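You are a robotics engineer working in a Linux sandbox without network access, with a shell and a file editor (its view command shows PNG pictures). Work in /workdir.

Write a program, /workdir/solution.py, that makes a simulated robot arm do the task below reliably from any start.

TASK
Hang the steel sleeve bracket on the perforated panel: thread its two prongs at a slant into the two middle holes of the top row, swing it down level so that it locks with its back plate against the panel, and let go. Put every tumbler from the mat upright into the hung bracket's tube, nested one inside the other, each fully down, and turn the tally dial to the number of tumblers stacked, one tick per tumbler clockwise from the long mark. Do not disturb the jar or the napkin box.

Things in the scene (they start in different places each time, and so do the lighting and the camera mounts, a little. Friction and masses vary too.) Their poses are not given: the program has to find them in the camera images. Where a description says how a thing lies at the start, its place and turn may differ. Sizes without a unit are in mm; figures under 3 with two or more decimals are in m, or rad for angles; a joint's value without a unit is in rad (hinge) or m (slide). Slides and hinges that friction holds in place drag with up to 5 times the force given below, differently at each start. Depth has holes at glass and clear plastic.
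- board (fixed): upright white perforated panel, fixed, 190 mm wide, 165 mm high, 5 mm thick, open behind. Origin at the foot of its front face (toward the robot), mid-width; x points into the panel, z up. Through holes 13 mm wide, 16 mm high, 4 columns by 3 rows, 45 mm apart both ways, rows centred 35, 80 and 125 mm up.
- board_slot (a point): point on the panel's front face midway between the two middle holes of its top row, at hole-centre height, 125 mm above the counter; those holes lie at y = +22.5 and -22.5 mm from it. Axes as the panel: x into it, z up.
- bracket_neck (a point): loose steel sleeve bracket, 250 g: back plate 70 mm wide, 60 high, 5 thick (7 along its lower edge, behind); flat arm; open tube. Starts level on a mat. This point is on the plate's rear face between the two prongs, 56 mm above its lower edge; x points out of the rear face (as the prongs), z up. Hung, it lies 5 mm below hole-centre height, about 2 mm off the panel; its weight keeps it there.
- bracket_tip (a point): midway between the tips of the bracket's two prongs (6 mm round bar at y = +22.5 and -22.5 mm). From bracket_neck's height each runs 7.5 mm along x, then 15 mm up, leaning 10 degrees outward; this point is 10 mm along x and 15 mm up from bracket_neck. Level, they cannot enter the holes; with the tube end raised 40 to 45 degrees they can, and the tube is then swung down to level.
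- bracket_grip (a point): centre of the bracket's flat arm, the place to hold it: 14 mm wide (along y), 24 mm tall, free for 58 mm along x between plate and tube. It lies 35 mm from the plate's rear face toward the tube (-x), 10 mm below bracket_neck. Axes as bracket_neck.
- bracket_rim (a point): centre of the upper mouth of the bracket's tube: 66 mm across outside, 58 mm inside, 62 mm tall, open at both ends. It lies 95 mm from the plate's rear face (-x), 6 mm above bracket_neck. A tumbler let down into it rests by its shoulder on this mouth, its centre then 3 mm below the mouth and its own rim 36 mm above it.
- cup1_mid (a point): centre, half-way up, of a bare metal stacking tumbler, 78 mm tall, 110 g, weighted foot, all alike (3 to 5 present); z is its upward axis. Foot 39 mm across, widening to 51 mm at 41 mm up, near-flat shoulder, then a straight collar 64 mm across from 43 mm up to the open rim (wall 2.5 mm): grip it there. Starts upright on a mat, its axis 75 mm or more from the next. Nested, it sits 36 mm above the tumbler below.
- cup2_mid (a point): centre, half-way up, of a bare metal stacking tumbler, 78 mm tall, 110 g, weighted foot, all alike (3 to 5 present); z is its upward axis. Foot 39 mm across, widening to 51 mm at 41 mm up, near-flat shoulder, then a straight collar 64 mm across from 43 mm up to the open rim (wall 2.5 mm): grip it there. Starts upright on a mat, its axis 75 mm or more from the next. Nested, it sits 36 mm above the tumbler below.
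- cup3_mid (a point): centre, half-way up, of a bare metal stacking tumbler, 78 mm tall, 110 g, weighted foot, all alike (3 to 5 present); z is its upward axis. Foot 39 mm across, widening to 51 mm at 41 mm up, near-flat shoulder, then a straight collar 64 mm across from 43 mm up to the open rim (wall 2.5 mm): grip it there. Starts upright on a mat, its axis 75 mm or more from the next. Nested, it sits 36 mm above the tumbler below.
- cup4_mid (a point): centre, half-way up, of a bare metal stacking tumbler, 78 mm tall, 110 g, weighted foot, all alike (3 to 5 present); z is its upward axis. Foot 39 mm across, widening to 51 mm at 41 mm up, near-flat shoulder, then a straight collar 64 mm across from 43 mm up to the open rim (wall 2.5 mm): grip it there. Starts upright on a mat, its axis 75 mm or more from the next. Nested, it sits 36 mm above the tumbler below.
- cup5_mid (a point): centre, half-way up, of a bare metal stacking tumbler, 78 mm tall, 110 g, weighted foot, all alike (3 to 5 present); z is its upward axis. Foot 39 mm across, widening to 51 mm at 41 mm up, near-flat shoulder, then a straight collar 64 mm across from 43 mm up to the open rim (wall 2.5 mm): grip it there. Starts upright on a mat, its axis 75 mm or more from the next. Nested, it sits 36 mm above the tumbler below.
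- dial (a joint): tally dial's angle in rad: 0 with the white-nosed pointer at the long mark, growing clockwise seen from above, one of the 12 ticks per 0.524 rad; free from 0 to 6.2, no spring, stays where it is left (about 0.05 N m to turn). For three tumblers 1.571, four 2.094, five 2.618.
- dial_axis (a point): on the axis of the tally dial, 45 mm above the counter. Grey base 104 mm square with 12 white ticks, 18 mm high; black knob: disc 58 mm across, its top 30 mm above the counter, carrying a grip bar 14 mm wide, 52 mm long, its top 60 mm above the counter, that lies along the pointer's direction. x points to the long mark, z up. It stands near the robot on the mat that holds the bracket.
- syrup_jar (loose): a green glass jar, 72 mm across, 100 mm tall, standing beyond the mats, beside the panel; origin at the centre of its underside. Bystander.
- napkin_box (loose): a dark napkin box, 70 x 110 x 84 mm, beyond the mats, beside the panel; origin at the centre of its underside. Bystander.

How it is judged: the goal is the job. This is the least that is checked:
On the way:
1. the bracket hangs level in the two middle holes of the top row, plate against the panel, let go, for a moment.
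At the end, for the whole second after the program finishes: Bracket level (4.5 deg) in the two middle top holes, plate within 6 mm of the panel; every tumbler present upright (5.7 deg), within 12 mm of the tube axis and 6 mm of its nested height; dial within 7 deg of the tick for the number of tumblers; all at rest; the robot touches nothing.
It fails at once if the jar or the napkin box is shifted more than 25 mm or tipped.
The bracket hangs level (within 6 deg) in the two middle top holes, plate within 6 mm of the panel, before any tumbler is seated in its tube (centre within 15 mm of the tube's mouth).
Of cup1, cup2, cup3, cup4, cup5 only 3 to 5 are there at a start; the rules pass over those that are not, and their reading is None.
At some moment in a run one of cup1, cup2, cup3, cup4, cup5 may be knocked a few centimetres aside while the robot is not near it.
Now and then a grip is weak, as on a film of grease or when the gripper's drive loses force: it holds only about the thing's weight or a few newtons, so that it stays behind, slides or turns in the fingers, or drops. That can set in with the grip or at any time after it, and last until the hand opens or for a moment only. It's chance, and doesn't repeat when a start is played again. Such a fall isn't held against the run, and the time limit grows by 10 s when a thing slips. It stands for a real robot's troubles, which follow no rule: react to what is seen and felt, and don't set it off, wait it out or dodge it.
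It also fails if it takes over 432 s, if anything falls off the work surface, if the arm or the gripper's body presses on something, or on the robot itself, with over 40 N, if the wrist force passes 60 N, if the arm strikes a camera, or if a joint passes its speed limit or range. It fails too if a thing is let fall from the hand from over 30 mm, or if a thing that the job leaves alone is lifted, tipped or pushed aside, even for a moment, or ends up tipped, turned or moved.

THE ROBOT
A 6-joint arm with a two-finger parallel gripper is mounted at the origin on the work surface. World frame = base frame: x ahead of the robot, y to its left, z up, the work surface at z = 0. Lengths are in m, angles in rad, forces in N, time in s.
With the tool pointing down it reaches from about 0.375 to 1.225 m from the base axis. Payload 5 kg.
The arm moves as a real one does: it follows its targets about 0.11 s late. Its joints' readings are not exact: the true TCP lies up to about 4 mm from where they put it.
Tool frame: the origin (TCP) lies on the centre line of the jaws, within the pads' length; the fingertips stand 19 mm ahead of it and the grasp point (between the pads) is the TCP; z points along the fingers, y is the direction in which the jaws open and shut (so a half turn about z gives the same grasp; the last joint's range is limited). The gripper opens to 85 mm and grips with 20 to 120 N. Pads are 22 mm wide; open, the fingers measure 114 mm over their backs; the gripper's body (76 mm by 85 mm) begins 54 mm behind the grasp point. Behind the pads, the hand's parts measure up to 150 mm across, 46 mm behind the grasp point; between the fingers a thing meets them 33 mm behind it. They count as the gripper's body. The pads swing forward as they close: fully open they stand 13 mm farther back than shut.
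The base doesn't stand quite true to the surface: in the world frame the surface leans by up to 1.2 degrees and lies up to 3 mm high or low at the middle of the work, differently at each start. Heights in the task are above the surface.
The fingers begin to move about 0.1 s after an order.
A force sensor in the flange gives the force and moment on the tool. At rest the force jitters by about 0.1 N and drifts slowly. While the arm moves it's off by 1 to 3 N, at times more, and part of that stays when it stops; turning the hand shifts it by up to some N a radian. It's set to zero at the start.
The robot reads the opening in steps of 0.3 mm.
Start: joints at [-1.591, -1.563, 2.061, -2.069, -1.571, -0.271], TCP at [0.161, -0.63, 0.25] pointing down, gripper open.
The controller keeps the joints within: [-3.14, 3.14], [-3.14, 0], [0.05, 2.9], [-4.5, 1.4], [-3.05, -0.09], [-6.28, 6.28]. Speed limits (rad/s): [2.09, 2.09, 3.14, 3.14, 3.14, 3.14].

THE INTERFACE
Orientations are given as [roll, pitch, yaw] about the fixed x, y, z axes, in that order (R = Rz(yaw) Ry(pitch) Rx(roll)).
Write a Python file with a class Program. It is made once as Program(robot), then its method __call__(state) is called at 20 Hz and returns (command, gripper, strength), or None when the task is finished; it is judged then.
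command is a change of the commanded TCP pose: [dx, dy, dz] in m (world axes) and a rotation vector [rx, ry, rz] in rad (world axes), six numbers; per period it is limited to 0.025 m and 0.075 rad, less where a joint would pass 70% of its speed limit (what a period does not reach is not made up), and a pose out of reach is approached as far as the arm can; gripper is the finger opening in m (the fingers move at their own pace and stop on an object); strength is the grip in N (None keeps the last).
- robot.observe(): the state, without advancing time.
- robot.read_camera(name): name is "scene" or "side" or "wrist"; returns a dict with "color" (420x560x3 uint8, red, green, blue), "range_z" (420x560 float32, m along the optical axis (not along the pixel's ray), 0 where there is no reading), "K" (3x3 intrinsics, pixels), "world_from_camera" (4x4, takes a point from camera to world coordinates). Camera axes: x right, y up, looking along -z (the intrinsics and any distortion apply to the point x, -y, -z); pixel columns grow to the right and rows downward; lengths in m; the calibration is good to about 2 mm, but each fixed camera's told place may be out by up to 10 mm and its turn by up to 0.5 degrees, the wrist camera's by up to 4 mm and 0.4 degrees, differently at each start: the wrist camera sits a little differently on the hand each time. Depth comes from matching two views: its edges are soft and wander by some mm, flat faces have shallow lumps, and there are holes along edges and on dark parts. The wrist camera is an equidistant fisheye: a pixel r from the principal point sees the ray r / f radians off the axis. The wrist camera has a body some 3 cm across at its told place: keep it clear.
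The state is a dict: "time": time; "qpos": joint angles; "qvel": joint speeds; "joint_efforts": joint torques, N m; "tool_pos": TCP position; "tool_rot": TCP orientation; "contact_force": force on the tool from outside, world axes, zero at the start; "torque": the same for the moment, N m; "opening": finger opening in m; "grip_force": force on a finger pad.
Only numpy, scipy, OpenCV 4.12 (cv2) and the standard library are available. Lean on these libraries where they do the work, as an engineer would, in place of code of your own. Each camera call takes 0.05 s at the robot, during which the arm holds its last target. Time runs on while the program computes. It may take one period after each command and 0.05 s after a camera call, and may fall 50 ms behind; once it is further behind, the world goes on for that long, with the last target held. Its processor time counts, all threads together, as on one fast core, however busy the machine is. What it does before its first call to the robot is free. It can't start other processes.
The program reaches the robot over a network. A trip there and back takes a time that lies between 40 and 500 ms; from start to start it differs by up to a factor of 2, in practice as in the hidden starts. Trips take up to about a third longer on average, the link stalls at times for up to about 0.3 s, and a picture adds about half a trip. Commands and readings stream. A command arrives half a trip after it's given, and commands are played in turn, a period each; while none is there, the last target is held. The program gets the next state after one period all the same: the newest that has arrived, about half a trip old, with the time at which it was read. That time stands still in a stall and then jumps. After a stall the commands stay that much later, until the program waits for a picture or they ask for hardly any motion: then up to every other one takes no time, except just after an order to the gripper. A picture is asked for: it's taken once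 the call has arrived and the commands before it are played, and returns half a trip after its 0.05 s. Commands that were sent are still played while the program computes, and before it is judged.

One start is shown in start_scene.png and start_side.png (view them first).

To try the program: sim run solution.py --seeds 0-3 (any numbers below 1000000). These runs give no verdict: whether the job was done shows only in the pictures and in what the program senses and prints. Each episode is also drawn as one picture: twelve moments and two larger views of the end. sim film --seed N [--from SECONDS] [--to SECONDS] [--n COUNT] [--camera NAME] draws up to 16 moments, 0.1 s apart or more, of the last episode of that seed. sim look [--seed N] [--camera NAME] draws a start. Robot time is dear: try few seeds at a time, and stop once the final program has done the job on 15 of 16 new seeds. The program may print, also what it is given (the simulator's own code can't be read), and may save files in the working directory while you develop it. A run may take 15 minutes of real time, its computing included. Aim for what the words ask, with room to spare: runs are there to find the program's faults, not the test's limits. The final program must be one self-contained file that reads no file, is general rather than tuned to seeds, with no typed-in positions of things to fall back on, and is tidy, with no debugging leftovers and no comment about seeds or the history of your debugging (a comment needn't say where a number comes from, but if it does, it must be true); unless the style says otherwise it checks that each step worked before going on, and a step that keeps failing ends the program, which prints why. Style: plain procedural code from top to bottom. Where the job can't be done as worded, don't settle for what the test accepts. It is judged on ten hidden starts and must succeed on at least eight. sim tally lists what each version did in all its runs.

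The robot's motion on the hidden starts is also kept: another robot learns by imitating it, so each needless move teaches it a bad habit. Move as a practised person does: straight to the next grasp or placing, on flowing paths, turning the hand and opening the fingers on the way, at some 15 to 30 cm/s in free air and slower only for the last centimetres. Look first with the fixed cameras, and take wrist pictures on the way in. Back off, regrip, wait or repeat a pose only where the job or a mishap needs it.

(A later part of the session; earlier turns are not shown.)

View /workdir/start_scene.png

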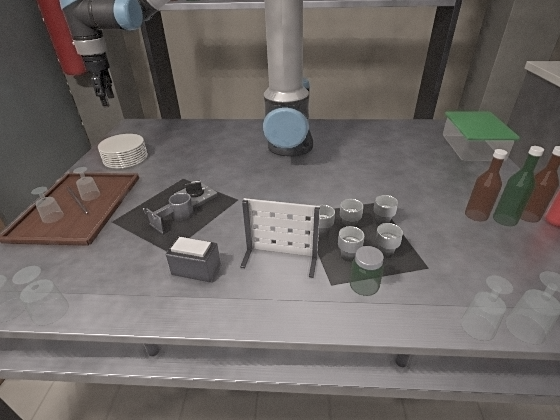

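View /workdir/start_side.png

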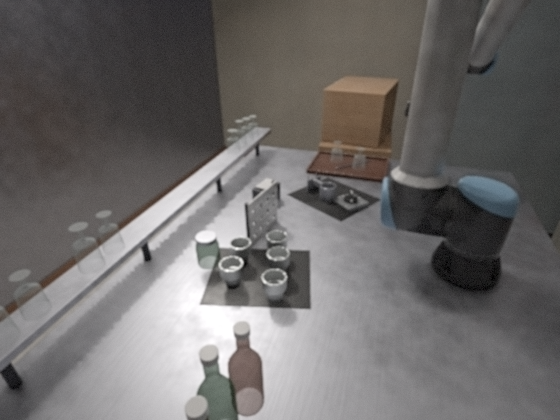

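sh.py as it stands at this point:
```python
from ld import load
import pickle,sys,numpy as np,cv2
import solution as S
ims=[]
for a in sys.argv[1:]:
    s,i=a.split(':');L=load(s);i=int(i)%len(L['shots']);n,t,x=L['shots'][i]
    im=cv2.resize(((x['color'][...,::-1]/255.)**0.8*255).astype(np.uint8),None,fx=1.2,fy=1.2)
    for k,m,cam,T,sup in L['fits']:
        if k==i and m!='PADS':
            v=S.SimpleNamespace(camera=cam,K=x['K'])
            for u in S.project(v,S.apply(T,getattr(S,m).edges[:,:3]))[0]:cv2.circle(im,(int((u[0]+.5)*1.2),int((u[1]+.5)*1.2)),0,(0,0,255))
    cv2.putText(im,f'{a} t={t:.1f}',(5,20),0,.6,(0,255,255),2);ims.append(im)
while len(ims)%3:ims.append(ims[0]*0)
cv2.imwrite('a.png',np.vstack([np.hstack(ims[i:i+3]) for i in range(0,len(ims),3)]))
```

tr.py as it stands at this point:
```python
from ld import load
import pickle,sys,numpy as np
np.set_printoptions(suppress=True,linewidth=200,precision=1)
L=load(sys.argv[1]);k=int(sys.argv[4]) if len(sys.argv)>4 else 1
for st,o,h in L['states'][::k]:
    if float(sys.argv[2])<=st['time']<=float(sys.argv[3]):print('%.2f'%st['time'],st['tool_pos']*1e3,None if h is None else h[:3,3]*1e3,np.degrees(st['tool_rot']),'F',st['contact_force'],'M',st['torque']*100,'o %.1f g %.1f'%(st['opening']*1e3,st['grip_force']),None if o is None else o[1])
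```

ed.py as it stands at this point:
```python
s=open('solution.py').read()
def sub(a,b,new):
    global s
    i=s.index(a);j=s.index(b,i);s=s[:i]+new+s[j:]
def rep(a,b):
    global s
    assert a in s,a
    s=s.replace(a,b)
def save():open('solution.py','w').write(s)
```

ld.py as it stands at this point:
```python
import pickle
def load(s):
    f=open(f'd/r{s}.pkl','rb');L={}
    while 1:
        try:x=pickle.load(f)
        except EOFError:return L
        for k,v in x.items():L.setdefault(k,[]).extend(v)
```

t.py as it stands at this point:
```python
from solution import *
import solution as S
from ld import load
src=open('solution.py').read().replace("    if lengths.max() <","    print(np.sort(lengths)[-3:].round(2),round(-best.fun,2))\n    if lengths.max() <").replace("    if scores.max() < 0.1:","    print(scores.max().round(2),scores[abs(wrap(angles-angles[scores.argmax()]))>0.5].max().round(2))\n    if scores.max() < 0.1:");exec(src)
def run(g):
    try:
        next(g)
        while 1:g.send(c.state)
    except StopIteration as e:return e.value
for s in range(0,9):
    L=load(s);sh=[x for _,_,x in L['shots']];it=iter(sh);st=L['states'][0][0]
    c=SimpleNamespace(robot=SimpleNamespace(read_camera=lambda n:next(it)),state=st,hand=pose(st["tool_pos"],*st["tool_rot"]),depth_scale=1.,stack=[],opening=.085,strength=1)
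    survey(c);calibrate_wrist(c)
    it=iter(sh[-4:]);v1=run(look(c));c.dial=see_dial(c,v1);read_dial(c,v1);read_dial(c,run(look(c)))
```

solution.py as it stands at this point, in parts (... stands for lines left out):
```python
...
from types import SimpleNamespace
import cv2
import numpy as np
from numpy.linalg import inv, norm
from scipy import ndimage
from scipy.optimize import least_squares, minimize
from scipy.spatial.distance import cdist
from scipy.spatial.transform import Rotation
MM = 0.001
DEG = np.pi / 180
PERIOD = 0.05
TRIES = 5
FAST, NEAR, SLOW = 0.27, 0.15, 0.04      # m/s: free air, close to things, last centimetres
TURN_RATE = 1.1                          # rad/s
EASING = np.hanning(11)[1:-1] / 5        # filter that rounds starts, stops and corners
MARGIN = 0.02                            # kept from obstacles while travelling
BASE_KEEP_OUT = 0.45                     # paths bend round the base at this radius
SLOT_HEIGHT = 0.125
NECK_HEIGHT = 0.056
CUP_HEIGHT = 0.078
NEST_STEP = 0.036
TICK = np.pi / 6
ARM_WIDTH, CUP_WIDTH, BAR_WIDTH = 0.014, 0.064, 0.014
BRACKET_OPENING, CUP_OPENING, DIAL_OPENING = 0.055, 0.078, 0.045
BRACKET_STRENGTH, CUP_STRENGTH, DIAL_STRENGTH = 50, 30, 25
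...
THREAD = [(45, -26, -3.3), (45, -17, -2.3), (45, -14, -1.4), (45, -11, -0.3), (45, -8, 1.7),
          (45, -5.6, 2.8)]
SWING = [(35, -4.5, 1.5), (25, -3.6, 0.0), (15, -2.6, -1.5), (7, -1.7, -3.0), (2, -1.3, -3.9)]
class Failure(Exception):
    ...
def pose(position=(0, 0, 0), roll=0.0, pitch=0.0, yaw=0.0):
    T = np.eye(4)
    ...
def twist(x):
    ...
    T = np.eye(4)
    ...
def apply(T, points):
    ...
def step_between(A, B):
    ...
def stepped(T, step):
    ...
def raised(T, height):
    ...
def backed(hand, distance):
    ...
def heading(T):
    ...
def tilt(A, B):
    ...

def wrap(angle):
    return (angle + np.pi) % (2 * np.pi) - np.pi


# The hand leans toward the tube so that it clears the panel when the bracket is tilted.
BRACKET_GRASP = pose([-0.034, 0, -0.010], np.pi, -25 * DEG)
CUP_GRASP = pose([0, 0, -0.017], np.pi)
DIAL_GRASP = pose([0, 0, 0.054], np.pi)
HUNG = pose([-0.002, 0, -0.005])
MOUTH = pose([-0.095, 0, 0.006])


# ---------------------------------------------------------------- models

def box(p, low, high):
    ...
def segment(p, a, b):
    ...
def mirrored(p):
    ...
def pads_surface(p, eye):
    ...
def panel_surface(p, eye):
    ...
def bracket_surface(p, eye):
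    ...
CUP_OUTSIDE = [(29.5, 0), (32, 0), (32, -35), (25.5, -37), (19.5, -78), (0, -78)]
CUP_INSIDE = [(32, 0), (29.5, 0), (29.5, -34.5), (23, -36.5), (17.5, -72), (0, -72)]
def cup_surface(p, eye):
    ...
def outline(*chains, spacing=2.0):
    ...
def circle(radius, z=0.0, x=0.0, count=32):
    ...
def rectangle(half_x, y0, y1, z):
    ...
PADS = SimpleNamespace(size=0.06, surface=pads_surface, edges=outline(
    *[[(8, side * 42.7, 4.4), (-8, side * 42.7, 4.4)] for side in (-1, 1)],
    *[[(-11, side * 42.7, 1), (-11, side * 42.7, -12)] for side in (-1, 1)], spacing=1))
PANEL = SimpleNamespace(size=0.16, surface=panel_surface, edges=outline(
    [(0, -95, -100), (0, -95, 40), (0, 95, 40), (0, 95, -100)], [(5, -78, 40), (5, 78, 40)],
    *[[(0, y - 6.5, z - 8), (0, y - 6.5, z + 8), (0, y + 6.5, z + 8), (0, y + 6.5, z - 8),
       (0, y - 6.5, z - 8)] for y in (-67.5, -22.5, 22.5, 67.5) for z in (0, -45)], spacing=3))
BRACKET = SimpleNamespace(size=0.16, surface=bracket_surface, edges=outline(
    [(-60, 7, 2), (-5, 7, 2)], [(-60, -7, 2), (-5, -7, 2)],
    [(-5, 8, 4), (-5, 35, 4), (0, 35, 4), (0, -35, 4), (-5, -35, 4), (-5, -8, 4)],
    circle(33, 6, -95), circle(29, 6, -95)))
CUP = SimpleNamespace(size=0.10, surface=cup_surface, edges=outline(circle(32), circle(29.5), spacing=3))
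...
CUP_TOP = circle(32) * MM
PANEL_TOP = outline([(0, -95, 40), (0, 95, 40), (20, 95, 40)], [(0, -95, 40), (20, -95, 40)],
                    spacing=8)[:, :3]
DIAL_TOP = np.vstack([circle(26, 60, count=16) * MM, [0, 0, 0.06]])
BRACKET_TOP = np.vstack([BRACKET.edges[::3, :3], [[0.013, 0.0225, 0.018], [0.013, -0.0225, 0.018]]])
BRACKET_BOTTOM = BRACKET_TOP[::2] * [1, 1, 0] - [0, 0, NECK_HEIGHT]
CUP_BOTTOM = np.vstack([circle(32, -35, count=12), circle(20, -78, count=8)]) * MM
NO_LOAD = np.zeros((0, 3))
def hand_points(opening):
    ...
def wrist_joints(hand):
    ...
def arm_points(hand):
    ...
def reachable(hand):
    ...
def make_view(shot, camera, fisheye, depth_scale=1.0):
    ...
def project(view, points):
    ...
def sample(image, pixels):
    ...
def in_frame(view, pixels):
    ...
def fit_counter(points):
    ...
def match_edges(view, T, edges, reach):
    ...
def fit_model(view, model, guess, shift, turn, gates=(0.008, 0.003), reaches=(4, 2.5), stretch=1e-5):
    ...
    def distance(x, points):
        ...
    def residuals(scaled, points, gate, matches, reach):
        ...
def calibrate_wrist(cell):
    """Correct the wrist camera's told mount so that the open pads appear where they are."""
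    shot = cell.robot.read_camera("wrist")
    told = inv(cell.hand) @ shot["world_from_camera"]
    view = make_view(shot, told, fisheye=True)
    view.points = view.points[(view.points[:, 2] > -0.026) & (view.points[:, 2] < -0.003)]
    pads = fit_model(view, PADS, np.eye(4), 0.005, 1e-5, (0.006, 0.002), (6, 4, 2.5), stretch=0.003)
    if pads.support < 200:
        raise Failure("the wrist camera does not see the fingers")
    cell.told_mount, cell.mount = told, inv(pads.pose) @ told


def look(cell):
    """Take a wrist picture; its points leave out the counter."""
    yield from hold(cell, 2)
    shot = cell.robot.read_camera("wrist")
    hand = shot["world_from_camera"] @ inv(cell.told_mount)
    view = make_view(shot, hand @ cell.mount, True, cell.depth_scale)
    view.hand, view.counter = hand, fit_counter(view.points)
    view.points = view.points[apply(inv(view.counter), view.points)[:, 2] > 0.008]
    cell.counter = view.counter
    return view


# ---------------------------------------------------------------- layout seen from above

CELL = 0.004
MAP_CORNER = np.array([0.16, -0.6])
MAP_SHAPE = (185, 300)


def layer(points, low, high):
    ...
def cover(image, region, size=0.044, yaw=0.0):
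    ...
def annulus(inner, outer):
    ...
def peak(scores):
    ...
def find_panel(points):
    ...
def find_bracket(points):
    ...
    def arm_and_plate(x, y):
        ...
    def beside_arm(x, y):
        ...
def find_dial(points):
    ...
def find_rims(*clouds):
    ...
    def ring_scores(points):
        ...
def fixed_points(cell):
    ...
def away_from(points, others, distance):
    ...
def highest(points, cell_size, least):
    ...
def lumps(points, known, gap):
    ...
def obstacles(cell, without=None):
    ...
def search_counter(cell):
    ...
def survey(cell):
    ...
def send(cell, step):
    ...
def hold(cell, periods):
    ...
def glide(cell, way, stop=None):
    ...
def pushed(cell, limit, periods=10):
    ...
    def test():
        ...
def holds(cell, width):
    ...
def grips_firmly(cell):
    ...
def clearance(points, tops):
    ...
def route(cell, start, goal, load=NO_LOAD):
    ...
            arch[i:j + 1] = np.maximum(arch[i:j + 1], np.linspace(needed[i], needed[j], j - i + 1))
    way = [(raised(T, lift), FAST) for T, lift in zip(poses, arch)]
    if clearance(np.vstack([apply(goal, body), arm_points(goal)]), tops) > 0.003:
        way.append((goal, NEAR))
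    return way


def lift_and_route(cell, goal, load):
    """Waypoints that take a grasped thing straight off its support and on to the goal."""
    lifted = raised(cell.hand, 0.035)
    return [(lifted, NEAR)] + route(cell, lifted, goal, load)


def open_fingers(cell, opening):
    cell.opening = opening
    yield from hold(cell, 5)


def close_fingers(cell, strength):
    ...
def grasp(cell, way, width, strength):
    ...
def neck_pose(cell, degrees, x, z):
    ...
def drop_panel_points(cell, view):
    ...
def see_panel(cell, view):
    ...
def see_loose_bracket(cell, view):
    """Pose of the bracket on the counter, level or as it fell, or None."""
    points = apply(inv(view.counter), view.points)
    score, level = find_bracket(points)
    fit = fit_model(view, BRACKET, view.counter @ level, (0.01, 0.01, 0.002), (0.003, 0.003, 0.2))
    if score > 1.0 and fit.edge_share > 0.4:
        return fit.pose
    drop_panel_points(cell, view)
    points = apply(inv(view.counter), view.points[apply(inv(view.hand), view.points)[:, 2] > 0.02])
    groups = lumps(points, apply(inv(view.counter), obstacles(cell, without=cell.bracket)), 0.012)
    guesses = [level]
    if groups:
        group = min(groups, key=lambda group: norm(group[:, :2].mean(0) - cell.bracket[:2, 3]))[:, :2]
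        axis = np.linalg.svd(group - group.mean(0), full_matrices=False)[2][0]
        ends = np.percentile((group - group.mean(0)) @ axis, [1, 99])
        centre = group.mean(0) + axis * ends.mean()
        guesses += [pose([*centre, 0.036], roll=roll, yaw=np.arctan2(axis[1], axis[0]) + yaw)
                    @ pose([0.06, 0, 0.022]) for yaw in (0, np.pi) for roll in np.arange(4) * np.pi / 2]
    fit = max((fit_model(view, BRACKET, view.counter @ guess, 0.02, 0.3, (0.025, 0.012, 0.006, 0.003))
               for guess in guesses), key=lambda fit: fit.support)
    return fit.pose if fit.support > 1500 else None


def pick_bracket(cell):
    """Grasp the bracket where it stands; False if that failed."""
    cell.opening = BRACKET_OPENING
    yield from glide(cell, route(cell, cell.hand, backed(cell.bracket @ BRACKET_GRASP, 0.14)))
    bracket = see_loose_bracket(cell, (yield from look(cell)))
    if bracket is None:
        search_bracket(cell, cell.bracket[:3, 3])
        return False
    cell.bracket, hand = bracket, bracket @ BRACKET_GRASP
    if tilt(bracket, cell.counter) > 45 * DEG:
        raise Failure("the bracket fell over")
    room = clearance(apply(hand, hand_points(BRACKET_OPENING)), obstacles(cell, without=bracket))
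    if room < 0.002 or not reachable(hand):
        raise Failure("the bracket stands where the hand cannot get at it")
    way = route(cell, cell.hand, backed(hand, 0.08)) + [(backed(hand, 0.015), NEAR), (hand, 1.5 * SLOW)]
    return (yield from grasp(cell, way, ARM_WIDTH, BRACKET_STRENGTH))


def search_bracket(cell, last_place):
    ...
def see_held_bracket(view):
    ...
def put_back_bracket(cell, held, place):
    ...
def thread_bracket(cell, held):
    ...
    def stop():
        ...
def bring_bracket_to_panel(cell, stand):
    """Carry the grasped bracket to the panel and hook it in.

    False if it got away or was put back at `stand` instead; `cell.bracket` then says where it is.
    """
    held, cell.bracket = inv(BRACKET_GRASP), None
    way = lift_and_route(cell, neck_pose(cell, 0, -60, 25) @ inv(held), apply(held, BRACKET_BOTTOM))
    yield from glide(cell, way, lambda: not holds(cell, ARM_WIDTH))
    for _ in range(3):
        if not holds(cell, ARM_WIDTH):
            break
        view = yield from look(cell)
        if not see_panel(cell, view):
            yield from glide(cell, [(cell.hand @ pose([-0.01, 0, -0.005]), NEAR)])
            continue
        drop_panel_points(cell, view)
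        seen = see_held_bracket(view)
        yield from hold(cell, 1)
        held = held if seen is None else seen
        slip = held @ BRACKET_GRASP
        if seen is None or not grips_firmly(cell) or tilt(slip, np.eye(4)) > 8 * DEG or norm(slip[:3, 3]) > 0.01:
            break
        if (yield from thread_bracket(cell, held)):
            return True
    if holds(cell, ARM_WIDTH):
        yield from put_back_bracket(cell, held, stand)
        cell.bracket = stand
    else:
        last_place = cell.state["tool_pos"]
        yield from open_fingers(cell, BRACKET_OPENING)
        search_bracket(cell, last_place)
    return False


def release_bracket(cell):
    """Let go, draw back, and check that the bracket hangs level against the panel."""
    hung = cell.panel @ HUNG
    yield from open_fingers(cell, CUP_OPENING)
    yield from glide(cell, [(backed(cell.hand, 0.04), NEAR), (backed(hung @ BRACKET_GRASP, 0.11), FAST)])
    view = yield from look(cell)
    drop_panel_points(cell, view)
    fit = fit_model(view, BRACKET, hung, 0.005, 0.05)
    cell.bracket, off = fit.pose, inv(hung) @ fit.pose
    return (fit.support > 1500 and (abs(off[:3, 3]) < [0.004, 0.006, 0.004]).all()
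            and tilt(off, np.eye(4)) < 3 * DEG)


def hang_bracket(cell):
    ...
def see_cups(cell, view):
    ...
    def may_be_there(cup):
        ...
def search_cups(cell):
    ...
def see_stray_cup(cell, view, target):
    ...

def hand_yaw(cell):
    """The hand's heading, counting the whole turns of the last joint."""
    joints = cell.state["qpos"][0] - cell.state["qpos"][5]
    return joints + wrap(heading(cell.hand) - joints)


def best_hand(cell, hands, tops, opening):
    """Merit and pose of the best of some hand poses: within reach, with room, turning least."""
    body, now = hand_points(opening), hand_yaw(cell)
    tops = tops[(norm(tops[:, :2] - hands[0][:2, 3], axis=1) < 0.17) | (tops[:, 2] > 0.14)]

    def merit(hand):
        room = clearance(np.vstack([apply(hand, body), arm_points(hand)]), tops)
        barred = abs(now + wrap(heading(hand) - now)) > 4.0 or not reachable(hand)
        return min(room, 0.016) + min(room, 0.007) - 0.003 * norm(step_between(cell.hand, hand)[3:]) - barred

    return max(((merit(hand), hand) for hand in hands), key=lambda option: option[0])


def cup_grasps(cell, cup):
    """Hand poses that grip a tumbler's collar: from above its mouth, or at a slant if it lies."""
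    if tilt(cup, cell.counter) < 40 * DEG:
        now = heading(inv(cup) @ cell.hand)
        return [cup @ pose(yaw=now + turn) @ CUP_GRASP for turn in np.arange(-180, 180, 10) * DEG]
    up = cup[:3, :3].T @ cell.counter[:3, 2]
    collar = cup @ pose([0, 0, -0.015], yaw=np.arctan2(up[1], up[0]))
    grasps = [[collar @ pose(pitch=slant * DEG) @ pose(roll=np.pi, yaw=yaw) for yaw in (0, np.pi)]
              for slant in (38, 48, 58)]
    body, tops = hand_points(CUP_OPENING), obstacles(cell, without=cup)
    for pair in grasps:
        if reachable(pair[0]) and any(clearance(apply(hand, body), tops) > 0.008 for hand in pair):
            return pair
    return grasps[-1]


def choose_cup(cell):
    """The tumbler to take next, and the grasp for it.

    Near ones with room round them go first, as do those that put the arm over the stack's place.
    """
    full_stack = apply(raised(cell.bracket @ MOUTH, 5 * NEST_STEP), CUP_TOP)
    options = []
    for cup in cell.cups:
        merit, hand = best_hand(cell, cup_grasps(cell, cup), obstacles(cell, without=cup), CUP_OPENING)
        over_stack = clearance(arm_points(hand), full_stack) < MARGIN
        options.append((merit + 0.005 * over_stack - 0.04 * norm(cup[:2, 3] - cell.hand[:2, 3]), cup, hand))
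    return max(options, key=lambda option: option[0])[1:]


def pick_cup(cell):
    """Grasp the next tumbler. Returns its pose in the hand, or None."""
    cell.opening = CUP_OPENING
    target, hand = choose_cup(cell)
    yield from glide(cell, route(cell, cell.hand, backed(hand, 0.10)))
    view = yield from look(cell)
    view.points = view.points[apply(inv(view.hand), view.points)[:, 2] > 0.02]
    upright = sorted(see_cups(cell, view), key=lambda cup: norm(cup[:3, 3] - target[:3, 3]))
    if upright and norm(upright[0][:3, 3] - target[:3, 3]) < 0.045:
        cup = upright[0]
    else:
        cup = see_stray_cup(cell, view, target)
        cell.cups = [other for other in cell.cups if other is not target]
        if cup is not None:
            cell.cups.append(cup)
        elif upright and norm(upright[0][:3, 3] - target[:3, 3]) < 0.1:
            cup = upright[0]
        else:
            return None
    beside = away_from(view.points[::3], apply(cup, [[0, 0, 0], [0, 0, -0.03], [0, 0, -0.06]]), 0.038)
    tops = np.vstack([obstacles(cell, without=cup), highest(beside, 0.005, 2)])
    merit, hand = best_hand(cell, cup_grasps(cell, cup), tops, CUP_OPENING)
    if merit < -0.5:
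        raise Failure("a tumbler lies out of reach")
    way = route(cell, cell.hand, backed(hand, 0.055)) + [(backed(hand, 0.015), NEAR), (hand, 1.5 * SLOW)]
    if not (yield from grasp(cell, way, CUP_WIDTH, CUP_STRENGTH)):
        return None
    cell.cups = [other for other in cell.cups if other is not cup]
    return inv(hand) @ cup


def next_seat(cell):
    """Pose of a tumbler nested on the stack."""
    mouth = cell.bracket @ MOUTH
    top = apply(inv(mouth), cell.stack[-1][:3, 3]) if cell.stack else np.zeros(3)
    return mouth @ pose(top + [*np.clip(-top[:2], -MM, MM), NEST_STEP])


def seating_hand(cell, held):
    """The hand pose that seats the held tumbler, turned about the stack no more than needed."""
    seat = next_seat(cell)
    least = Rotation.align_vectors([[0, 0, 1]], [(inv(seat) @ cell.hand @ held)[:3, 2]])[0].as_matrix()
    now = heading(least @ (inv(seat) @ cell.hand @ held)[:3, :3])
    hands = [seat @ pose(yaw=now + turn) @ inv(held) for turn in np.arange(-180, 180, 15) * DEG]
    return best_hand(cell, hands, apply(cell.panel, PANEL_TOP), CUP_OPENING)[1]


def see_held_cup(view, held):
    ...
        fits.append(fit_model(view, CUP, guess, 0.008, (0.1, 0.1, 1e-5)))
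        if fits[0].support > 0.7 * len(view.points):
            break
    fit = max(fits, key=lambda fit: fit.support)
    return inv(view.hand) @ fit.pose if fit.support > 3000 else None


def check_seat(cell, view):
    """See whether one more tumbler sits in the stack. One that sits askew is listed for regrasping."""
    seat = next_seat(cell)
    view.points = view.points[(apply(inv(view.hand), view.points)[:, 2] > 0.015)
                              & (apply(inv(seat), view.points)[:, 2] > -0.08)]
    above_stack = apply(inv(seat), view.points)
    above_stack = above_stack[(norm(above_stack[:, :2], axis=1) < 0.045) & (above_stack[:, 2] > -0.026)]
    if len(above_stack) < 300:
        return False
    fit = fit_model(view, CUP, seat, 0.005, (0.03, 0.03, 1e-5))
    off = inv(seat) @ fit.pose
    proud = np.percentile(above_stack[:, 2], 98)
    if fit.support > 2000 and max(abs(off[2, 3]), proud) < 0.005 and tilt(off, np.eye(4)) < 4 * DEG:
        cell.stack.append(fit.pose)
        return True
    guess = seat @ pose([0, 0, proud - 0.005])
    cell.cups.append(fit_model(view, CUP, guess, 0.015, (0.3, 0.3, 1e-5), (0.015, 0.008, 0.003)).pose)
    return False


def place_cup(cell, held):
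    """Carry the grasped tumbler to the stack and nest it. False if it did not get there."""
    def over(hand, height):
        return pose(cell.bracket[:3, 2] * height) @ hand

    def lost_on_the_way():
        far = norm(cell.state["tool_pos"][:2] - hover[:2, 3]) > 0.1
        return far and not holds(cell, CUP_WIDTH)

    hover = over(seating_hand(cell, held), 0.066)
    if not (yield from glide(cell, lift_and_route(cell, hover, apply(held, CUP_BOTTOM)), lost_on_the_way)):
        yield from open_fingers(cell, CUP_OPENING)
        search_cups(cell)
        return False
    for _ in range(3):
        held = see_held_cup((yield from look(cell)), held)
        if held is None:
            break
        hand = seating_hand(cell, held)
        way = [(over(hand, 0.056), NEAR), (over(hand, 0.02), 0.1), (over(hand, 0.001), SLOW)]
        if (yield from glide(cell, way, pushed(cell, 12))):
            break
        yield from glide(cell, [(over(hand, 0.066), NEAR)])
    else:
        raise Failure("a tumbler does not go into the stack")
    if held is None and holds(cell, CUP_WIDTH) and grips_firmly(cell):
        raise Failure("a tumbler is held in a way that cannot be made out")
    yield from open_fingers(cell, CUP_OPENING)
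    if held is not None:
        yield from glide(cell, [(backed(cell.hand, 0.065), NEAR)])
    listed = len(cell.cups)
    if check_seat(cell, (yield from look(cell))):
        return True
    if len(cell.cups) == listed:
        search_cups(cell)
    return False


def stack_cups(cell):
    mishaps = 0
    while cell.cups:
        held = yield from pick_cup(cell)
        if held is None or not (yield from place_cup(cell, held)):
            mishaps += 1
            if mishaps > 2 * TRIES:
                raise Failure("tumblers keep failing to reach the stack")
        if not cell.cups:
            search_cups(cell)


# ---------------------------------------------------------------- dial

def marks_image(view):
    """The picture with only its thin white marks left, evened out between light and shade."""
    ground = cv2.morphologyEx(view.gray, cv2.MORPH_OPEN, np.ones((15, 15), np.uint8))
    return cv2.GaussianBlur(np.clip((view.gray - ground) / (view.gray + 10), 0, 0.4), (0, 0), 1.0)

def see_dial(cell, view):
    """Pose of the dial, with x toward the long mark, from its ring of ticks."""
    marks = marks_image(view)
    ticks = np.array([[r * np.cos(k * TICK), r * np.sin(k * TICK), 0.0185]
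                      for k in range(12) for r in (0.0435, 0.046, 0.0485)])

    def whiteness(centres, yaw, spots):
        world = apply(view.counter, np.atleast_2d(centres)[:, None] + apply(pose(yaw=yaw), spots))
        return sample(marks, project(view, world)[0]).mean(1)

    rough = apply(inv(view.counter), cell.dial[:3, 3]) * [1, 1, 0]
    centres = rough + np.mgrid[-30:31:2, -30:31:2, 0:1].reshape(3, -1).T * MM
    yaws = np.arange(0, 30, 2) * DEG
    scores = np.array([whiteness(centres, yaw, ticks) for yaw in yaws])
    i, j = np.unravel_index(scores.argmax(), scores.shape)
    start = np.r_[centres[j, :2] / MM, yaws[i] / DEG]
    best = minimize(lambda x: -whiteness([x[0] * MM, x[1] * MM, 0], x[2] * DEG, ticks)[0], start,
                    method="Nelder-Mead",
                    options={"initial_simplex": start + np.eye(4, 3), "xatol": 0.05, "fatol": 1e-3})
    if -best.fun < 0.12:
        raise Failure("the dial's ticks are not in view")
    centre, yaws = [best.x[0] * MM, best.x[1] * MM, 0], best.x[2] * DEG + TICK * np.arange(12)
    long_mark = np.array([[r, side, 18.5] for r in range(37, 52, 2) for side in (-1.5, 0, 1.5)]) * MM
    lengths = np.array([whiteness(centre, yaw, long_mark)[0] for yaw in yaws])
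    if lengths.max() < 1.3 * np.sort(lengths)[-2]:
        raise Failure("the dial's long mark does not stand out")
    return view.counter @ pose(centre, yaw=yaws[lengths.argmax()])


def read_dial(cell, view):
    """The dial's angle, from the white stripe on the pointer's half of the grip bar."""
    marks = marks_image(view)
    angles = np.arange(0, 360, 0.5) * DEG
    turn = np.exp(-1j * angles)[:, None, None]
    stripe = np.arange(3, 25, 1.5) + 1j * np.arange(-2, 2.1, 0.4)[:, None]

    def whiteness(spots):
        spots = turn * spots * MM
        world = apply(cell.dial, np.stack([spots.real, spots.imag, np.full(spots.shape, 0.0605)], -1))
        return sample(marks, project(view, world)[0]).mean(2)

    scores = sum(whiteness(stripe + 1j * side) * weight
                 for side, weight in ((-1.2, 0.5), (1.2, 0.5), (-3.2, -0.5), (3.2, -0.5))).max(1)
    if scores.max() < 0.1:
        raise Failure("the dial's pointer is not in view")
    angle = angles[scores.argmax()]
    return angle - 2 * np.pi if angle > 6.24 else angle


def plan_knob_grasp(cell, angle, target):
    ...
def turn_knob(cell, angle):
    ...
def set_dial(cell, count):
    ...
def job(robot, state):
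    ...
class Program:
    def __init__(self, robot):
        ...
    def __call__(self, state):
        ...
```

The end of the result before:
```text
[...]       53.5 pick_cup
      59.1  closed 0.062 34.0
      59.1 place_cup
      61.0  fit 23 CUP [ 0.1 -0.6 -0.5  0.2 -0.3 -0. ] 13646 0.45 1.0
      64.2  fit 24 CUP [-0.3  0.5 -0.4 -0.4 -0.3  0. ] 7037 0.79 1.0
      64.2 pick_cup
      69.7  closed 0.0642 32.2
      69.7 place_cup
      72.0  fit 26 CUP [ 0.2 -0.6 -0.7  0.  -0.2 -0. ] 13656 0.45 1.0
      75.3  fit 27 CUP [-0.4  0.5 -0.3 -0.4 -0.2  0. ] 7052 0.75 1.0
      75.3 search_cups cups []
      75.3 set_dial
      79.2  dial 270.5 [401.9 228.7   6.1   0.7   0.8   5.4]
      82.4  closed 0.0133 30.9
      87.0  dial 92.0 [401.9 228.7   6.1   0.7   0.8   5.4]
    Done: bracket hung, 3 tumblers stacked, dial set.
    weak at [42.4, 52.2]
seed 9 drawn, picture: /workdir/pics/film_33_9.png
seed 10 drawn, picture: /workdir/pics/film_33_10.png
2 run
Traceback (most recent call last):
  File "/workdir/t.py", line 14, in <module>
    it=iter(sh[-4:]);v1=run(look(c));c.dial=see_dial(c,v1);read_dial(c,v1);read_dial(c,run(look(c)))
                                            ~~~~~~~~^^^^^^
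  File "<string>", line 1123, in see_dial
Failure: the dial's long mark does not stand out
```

```bash
cd /workdir; wc -l solution.py; grep -c '^def ' solution.py; grep '^def ' solution.py | sort | uniq -d; python3 sh.py 3:-4 3:-3 0:-4 9:7 9:-2 9:-1 10:8 10:9 10:10; python3 tr.py 9 21.5 23 2; python3 tr.py 10 42 44 2
```

View /workdir/a.png

```text
1220 solution.py
93
21.50 [532.4 220.4  67.5] [549.5 135.6 199.9] [179.1   0.7 -36.5] F [-1.5  2.6 -3. ] M [-1.7 -0.9 -1.1] o 62.6 g 33.0 0.06656000000000001
21.61 [532.7 219.4  79.3] [553.9 113.  206.8] [179.1   0.7 -36.5] F [-0.9  3.5 -3.7] M [ 4.5 -0.1 -1. ] o 62.6 g 33.1 0.0
21.73 [533.9 213.9  98.1] [557.7  93.6 208.9] [179.1   0.7 -36.5] F [-0.   3.6 -2.9] M [11.1  0.1 -0.6] o 62.6 g 33.1 0.0
21.82 [536.  203.7 117.5] [559.7  83.5 209.6] [179.1   0.6 -36.5] F [ 0.3  3.5 -0.2] M [ 6.9 -0.4 -0.9] o 62.6 g 33.1 0.0
21.93 [539.2 188.6 140.5] [560.2  81.1 209.8] [179.1   0.6 -36.5] F [-0.9  4.1 -1.7] M [ 0.4 -1.8 -0.7] o 62.6 g 33.0 0.0
22.03 [542.3 173.3 162.2] [560.2  81.  209.8] [179.1   0.5 -36.5] F [-0.1  1.7  0.3] M [ 0.6 -0.6  0. ] o 62.6 g 33.0 0.0
22.05 [542.8 170.7 165.7] [560.2  81.  209.8] [179.1   0.5 -36.5] F [-1.1  2.6  0.5] M [ 0.1 -1.4 -0.9] o 63.1 g 12.9 None
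42.02 [529.1 -22.1  64.2] [528.8 -22.   63.9] [179.8   1.1 -53.9] F [-0.7 -1.   4.9] M [ 7.9 18.2  4.4] o 64.2 g 31.9 0.0
42.07 [529.1 -22.1  64.2] [528.8 -22.   63.9] [179.8   1.1 -53.9] F [ 0.  -1.3  5.8] M [5.8 4.5 4.6] o 64.2 g 31.9 0.0
42.17 [529.  -22.   64.1] [528.8 -22.   64.7] [179.8   1.1 -53.9] F [-0.3 -1.7  0.2] M [-3.  -7.9  5.4] o 62.0 g 28.9 0.0
42.33 [528.7 -21.9  63.9] [528.8 -22.   69.3] [179.8   1.2 -53.9] F [-0.4 -1.4 -0.1] M [1.3 1.3 5.2] o 62.3 g 6.5 0.0
42.42 [528.7 -21.9  63.9] [528.8 -22.   80. ] [179.8   1.2 -53.9] F [-0.  -1.4 -0.2] M [1.1 0.4 5.6] o 62.3 g 6.3 0.0
42.52 [528.7 -21.9  63.9] [528.8 -21.9  96.7] [179.8   1.2 -53.9] F [ 0.  -1.3 -0. ] M [1.2 1.3 5.6] o 62.3 g 6.3 0.0
42.53 [528.7 -21.9  63.9] [528.7 -21.5 118.4] [179.8   1.2 -53.9] F [-0.4 -1.2 -0.2] M [1.3 1.7 4.9] o 62.3 g 6.3 0.0
42.63 [528.7 -21.9  63.9] [528.3 -19.4 143.6] [179.8   1.2 -53.9] F [-0.2 -1.6 -0.2] M [0.8 1.  4.9] o 62.3 g 6.3 0.0
42.69 [528.7 -21.9  63.9] [527.6 -14.7 170. ] [179.8   1.2 -53.9] F [-0.1 -1.2 -0.4] M [0.2 0.8 4.5] o 62.3 g 6.3 0.0
42.79 [528.7 -21.9  64. ] [526.5  -7.9 196. ] [179.8   1.2 -53.9] F [-0.2 -1.5 -0.3] M [ 0.9 -1.6  5.4] o 62.3 g 6.3 0.0
43.02 [528.5 -21.9  73.6] [525.    1.3 220. ] [179.8   1.2 -53.9] F [ 0.2 -1.  -1.3] M [-0.2 -5.3  4.7] o 62.3 g 4.5 0.0
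43.12 [528.6 -21.9  86.5] [522.5  16.  237.5] [179.7   1.2 -53.9] F [-0.8 -0.3 -1.8] M [-0.  -5.4  5.7] o 62.0 g 5.6 0.0
43.18 [528.7 -21.9  98.2] [519.2  36.4 246.1] [179.8   1.2 -53.9] F [-0.2 -0.5 -1.9] M [-1.2 -2.7  5.8] o 57.9 g 0.0 0.0
43.27 [528.7 -21.3 117.9] [516.1  55.2 248.7] [179.8   1.2 -53.9] F [-0.4 -1.2 -0.4] M [-4.5 -5.2  5. ] o 44.1 g 0.0 0.0
43.37 [528.6 -19.4 140.5] [514.5  64.8 249.4] [179.8   1.2 -53.9] F [-0.8 -1.5  0.4] M [-6.1 -3.5  4.7] o 29.6 g 0.0 0.0
43.47 [528.  -15.1 166.5] [514.2  67.  249.6] [179.8   1.2 -53.9] F [ 0.2 -1.2 -1.4] M [-6.  -4.1  4.8] o 13.6 g 0.0 0.0
43.53 [527.3 -11.  183.9] [514.1  67.1 249.6] [179.8   1.1 -53.9] F [-0.4 -0.7 -0.1] M [-4.6 -3.7  5.5] o 3.0 g 0.0 0.0
43.63 [526.1  -2.8 208.8] [514.1  67.1 249.6] [179.8   1.1 -53.9] F [-1.3 -2.   0.8] M [-10.2  -5.2   4.9] o 0.0 g 0.0 0.078
```

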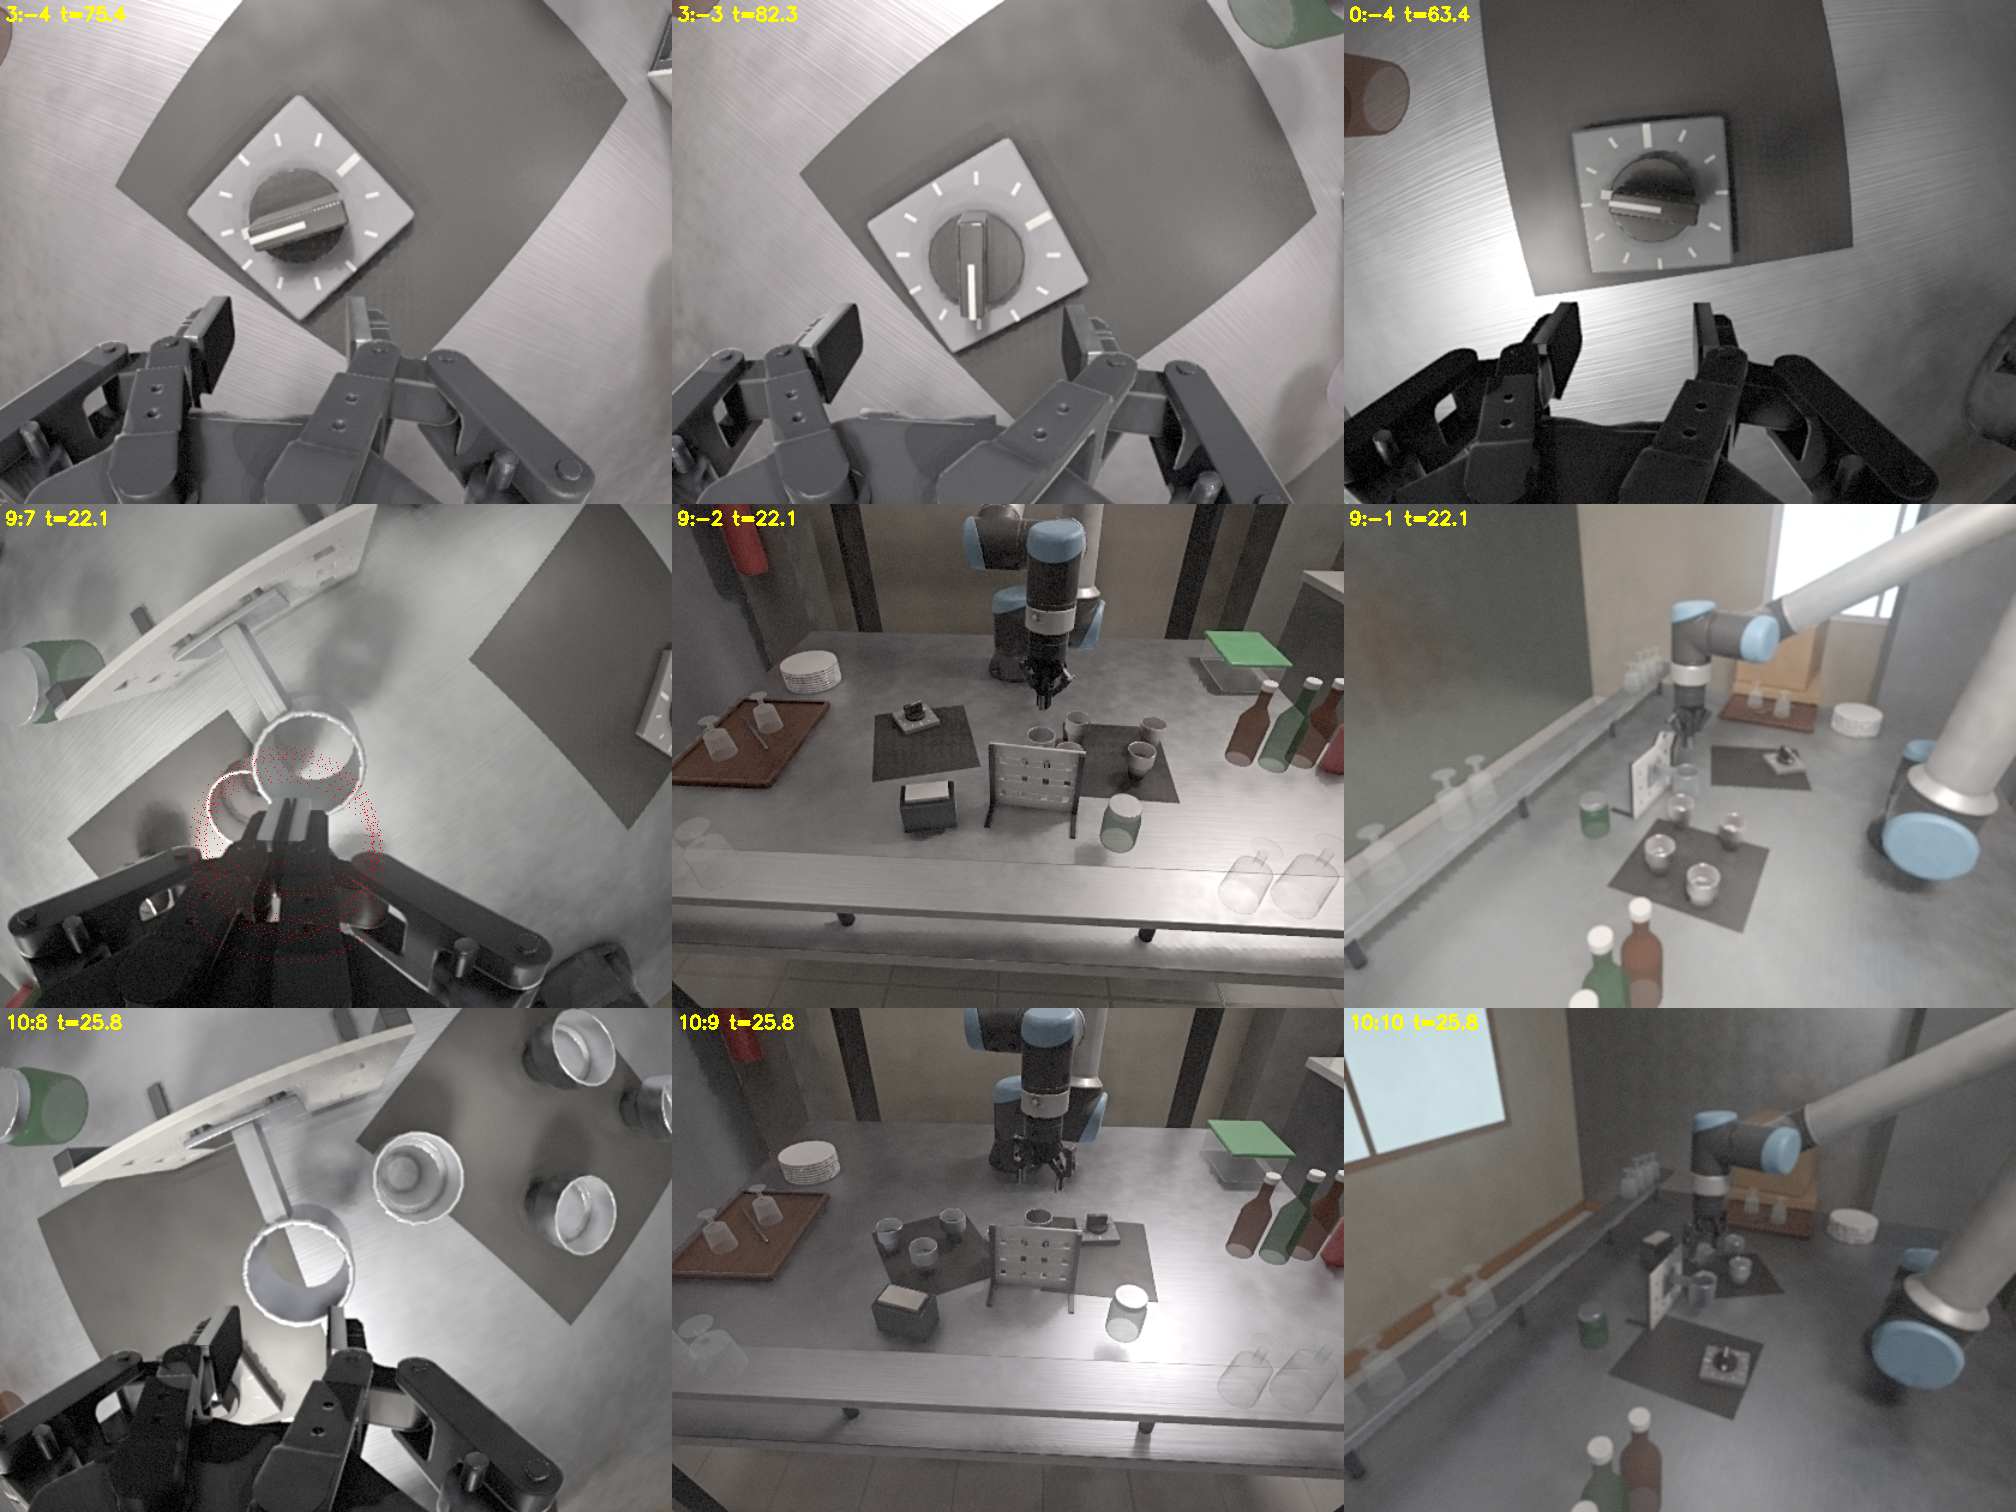

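```bash
cd /workdir; python3 - <<'E'
from ed import *
rep('''    shot = cell.robot.read_camera("wrist")
    hand = shot''','''    shot = cell.robot.read_camera("wrist")
    cell.state = cell.robot.observe()
    hand = shot''')
rep('''        seen = see_held_bracket(view)
        yield from hold(cell, 1)
''','''        seen = see_held_bracket(view)
''')
rep('''    cell.opening = opening
    yield from hold(cell, 5)
''','''    """Open the fingers and wait until they are off what they held, or well apart if it was nothing."""
    cell.opening = opening
    yield from hold(cell, 5 if cell.state["opening"] > 0.005 else 11)
''')
sub("def lift_and_route(","def open_fingers(","")
rep('''    way = lift_and_route(cell, neck_pose(cell, 0, -60, 25) @ inv(held), apply(held, BRACKET_BOTTOM))
    yield from glide(cell, way, lambda''','''    lifted = raised(cell.hand, 0.035)
    way = route(cell, lifted, neck_pose(cell, 0, -60, 25) @ inv(held), apply(held, BRACKET_BOTTOM))
    yield from glide(cell, [(lifted, NEAR)] + way, lambda''')
sub("def cup_grasps(","def choose_cup(",'''def plan_cup_grasp(cell, cup, tops):
    """Merit and pose of the best grasp on a tumbler's collar, slanted no more than is needed."""
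    if tilt(cup, cell.counter) < 40 * DEG:
        now = heading(inv(cup) @ cell.hand)
        sides, slants = now + np.arange(-180, 180, 10) * DEG, (0, 20, 35)
    else:
        up = cup[:3, :3].T @ cell.counter[:3, 2]
        sides, slants = [np.arctan2(up[1], up[0])], (38, 48, 58)
    plans = []
    for slant in slants:
        hands = [cup @ pose([0, 0, -CUP_GRIP_DEPTH], pitch=slant * DEG, yaw=side) @ pose(roll=np.pi, yaw=yaw)
                 for side in sides for yaw in ((0, np.pi) if slant else (0,))]
        plans.append(best_hand(cell, hands, tops))
        if plans[-1][0] > 0.003:
            break
    return max(plans, key=lambda plan: plan[0])


''')
rep("CUP_GRASP = pose([0, 0, -0.017], np.pi)\n","CUP_GRIP_DEPTH = 0.016\n")
rep("def best_hand(cell, hands, tops, opening):","def best_hand(cell, hands, tops):")
rep("body, now = hand_points(opening), hand_yaw(cell)","body, now = hand_points(CUP_OPENING), hand_yaw(cell)")
rep("best_hand(cell, cup_grasps(cell, cup), obstacles(cell, without=cup), CUP_OPENING)","plan_cup_grasp(cell, cup, obstacles(cell, without=cup))")
rep("best_hand(cell, cup_grasps(cell, cup), tops, CUP_OPENING)","plan_cup_grasp(cell, cup, tops)")
rep("PANEL_TOP), CUP_OPENING)[1]","PANEL_TOP))[1]")
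sub("def check_seat(","def stack_cups(",'''def check_seat(cell, view):
    """See whether one more tumbler sits in the stack. One that sits askew is listed for regrasping."""
    seat = next_seat(cell)
    points = apply(inv(seat), view.points)
    above_stack = points[(norm(points[:, :2], axis=1) < 0.045) & (points[:, 2] > -0.026), 2]
    if len(above_stack) < 300:
        return False
    fit = fit_model(view, CUP, seat, 0.005, (0.03, 0.03, 1e-5))
    off, proud = inv(seat) @ fit.pose, np.percentile(above_stack, 98)
    if fit.support > 2000 and max(abs(off[2, 3]), proud) < 0.005 and tilt(off, np.eye(4)) < 4 * DEG:
        cell.stack.append(fit.pose)
        return True
    guess = seat @ pose([0, 0, proud - 0.005])
    cell.cups.append(fit_model(view, CUP, guess, 0.015, (0.3, 0.3, 1e-5), (0.015, 0.008, 0.003)).pose)
    return False


def seat_cup(cell, held):
    """From above the stack, let the held tumbler down into it, let go and draw back."""
    for _ in range(3):
        view = yield from look(cell)
        if not holds(cell, CUP_WIDTH):
            yield from open_fingers(cell, CUP_OPENING)
            return
        seen = see_held_cup(view, held)
        if seen is None:
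            continue
        held, hand = seen, seating_hand(cell, seen)
        way = [(over_seat(cell, hand, height), speed)
               for height, speed in ((0.056, NEAR), (0.02, 0.1), (0.001, SLOW))]
        if (yield from glide(cell, way, pushed(cell, 12))):
            yield from open_fingers(cell, CUP_OPENING)
            yield from glide(cell, [(backed(cell.hand, 0.065), NEAR)])
            return
        yield from glide(cell, [(over_seat(cell, hand, HOVER), NEAR)])
    raise Failure("a tumbler does not go into the stack")


def place_cup(cell, held):
    """Carry the grasped tumbler to the stack and nest it. If it gets away, find it again: False."""
    listed, lifted = len(cell.cups), backed(cell.hand, 0.035)
    hover = over_seat(cell, seating_hand(cell, held), HOVER)
    last_held = cell.hand[:3, 3]

    def lost_on_the_way():
        nonlocal last_held
        if holds(cell, CUP_WIDTH):
            last_held = cell.state["tool_pos"]
        return not holds(cell, CUP_WIDTH) and norm(last_held[:2] - hover[:2, 3]) > 0.07

    way = [(lifted, NEAR)] + route(cell, lifted, hover, apply(held, CUP_BOTTOM))
    arrived = yield from glide(cell, way, lost_on_the_way)
    yield from seat_cup(cell, held) if arrived else open_fingers(cell, CUP_OPENING)
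    view = yield from look_past_hand(cell)
    if arrived and check_seat(cell, view):
        return True
    see_cups(cell, view)
    if len(cell.cups) <= listed:
        search_cups(cell)
    if len(cell.cups) <= listed:
        # The panel and the stack hide some of the counter from the fixed cameras.
        spots = [last_held] + [apply(cell.panel, [-0.09, side, 0]) for side in (-0.12, 0.12)]
        cell.hiding_places = [cell.counter @ pose([*spot[:2], CUP_HEIGHT]) for spot in spots]
    return False


''')
rep("def seating_hand(",'''def over_seat(cell, hand, height):
    return pose(cell.bracket[:3, 2] * height) @ hand


def seating_hand(''')
rep("CUP_GRIP_DEPTH = 0.016\n","CUP_GRIP_DEPTH = 0.016\nHOVER = 0.066                            # above its seat, a tumbler's foot is well clear of the stack\n")
rep('''    view = yield from look(cell)
    view.points = view.points[apply(inv(view.hand), view.points)[:, 2] > 0.02]
''','''    view = yield from look_past_hand(cell)
''')
rep("bracket = see_loose_bracket(cell, (yield from look(cell)))","bracket = see_loose_bracket(cell, (yield from look_past_hand(cell)))")
rep("points = apply(inv(view.counter), view.points[apply(inv(view.hand), view.points)[:, 2] > 0.02])","points = apply(inv(view.counter), view.points)")
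rep('''    cell.counter = view.counter
    return view
''','''    cell.counter = view.counter
    return view


def look_past_hand(cell):
    """Take a wrist picture; its points leave out the counter and the hand."""
    view = yield from look(cell)
    x, y, z = apply(inv(view.hand), view.points).T
    view.points = view.points[(z > 0.02) | (abs(x) > 0.05) | (abs(y) > 0.09)]
    return view
''')
sub("def stack_cups(","# ---------------------------------------------------------------- dial",'''def find_hidden_cup(cell, places):
    """Look with the wrist camera, place by place, for a tumbler that got away."""
    listed = len(cell.cups)
    for place in places:
        target = cell.counter @ pose([*place[:2], CUP_HEIGHT])
        _, hand = plan_cup_grasp(cell, target, obstacles(cell))
        yield from glide(cell, route(cell, cell.hand, backed(hand, 0.15)))
        view = yield from look_past_hand(cell)
        see_cups(cell, view)
        stray = see_stray_cup(cell, view, target) if len(cell.cups) <= listed else None
        if stray is not None:
            cell.cups.append(stray)
        if len(cell.cups) > listed:
            return
    print("A tumbler that got away has not turned up yet.")


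def stack_cups(cell):
    mishaps = 0
    while cell.cups:
        held = yield from pick_cup(cell)
        if held is None or not (yield from place_cup(cell, held)):
            mishaps += 1
            if mishaps > 2 * TRIES:
                raise Failure("tumblers keep failing to reach the stack")
        if not cell.cups:
            search_cups(cell)


''')
rep('''        spots = [last_held] + [apply(cell.panel, [-0.09, side, 0]) for side in (-0.12, 0.12)]
        cell.hiding_places = [cell.counter @ pose([*spot[:2], CUP_HEIGHT]) for spot in spots]
''','''        beside_tube = apply(cell.panel, [[-0.09, -0.12, 0], [-0.09, 0.12, 0]])
        yield from find_hidden_cup(cell, [last_held, *beside_tube])
''')
import ed
i=ed.s.index('def find_hidden_cup(');j=ed.s.index('def stack_cups(');blk=ed.s[i:j];ed.s=ed.s[:i]+ed.s[j:];rep('def place_cup(',blk+'def place_cup(')
sub("    long_mark = np.array","def read_dial(",'''    strip = np.array([[[r, side, 18.5] for r in range(37, 51)] for side in (-1.3, 1.3, -5, 5)]) * MM
    frames = [view.counter @ pose(centre, yaw=yaw) for yaw in yaws]
    gray = np.array([sample(view.gray, project(view, apply(frame, strip))[0]) for frame in frames])
    lengths = np.clip(1 - gray[:, 2:].max(1) / (gray[:, :2].min(1) + 1), 0, 0.15).mean(1)
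    if lengths.max() < 1.15 * np.sort(lengths)[-2]:
        raise Failure("the dial's long mark does not stand out")
    return frames[lengths.argmax()]


''')
save()
E
cat > t.py <<'E'
from ld import load
src=open('solution.py').read().replace("    if lengths.max() <","    print(np.sort(lengths)[-3:].round(3),round(-best.fun,2),round(yaws[lengths.argmax()]/DEG))\n    if lengths.max() <").replace("    if scores.max() < 0.1:","    print(scores.max().round(2),scores[abs(wrap(angles-angles[scores.argmax()]))>0.5].max().round(2))\n    if scores.max() < 0.1:");exec(src)
def run(g):
    try:
        next(g)
        while 1:g.send(c.state)
    except StopIteration as e:return e.value
for s in (0,1,2,3,4,5,6,7,8,10):
    L=load(s);sh=[x for _,_,x in L['shots']];it=iter(sh);st=L['states'][0][0]
    c=SimpleNamespace(robot=SimpleNamespace(read_camera=lambda n:next(it),observe=lambda:st),state=st,hand=pose(st["tool_pos"],*st["tool_rot"]),depth_scale=1.,stack=[],opening=.085,strength=1)
    survey(c);calibrate_wrist(c)
    it=iter(sh[-4:]);v1=run(look(c));c.dial=see_dial(c,v1);read_dial(c,v1);v2=run(look(c));read_dial(c,v2);see_dial(c,v2)
E
python3 t.py | paste - - - -
```

```text
[0.094 0.1   0.15 ] 0.3 350	0.13 0.06	0.28 0.08	[0.096 0.099 0.15 ] 0.33 350
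[0.092 0.092 0.15 ] 0.3 336	0.25 0.08	0.26 0.08	[0.093 0.093 0.15 ] 0.31 336
[0.095 0.096 0.15 ] 0.32 10	0.24 0.07	0.25 0.07	[0.094 0.096 0.15 ] 0.35 10
[0.091 0.092 0.15 ] 0.28 338	0.26 0.09	0.29 0.09	[0.091 0.092 0.15 ] 0.27 338
[0.092 0.093 0.15 ] 0.32 9	0.27 0.08	0.27 0.07	[0.093 0.096 0.15 ] 0.33 9
[0.089 0.092 0.15 ] 0.3 319	0.15 0.09	0.25 0.08	[0.092 0.092 0.15 ] 0.36 319
[0.09  0.094 0.15 ] 0.27 355	0.26 0.1	0.25 0.08	[0.09  0.095 0.15 ] 0.3 355
[0.091 0.091 0.15 ] 0.29 10	0.18 0.07	0.29 0.08	[0.091 0.097 0.15 ] 0.33 10
[0.085 0.086 0.15 ] 0.24 356	0.3 0.09	0.25 0.08	[0.09  0.091 0.15 ] 0.25 356
[0.093 0.107 0.15 ] 0.31 5	0.22 0.08	0.25 0.07	[0.096 0.097 0.15 ] 0.34 6
```

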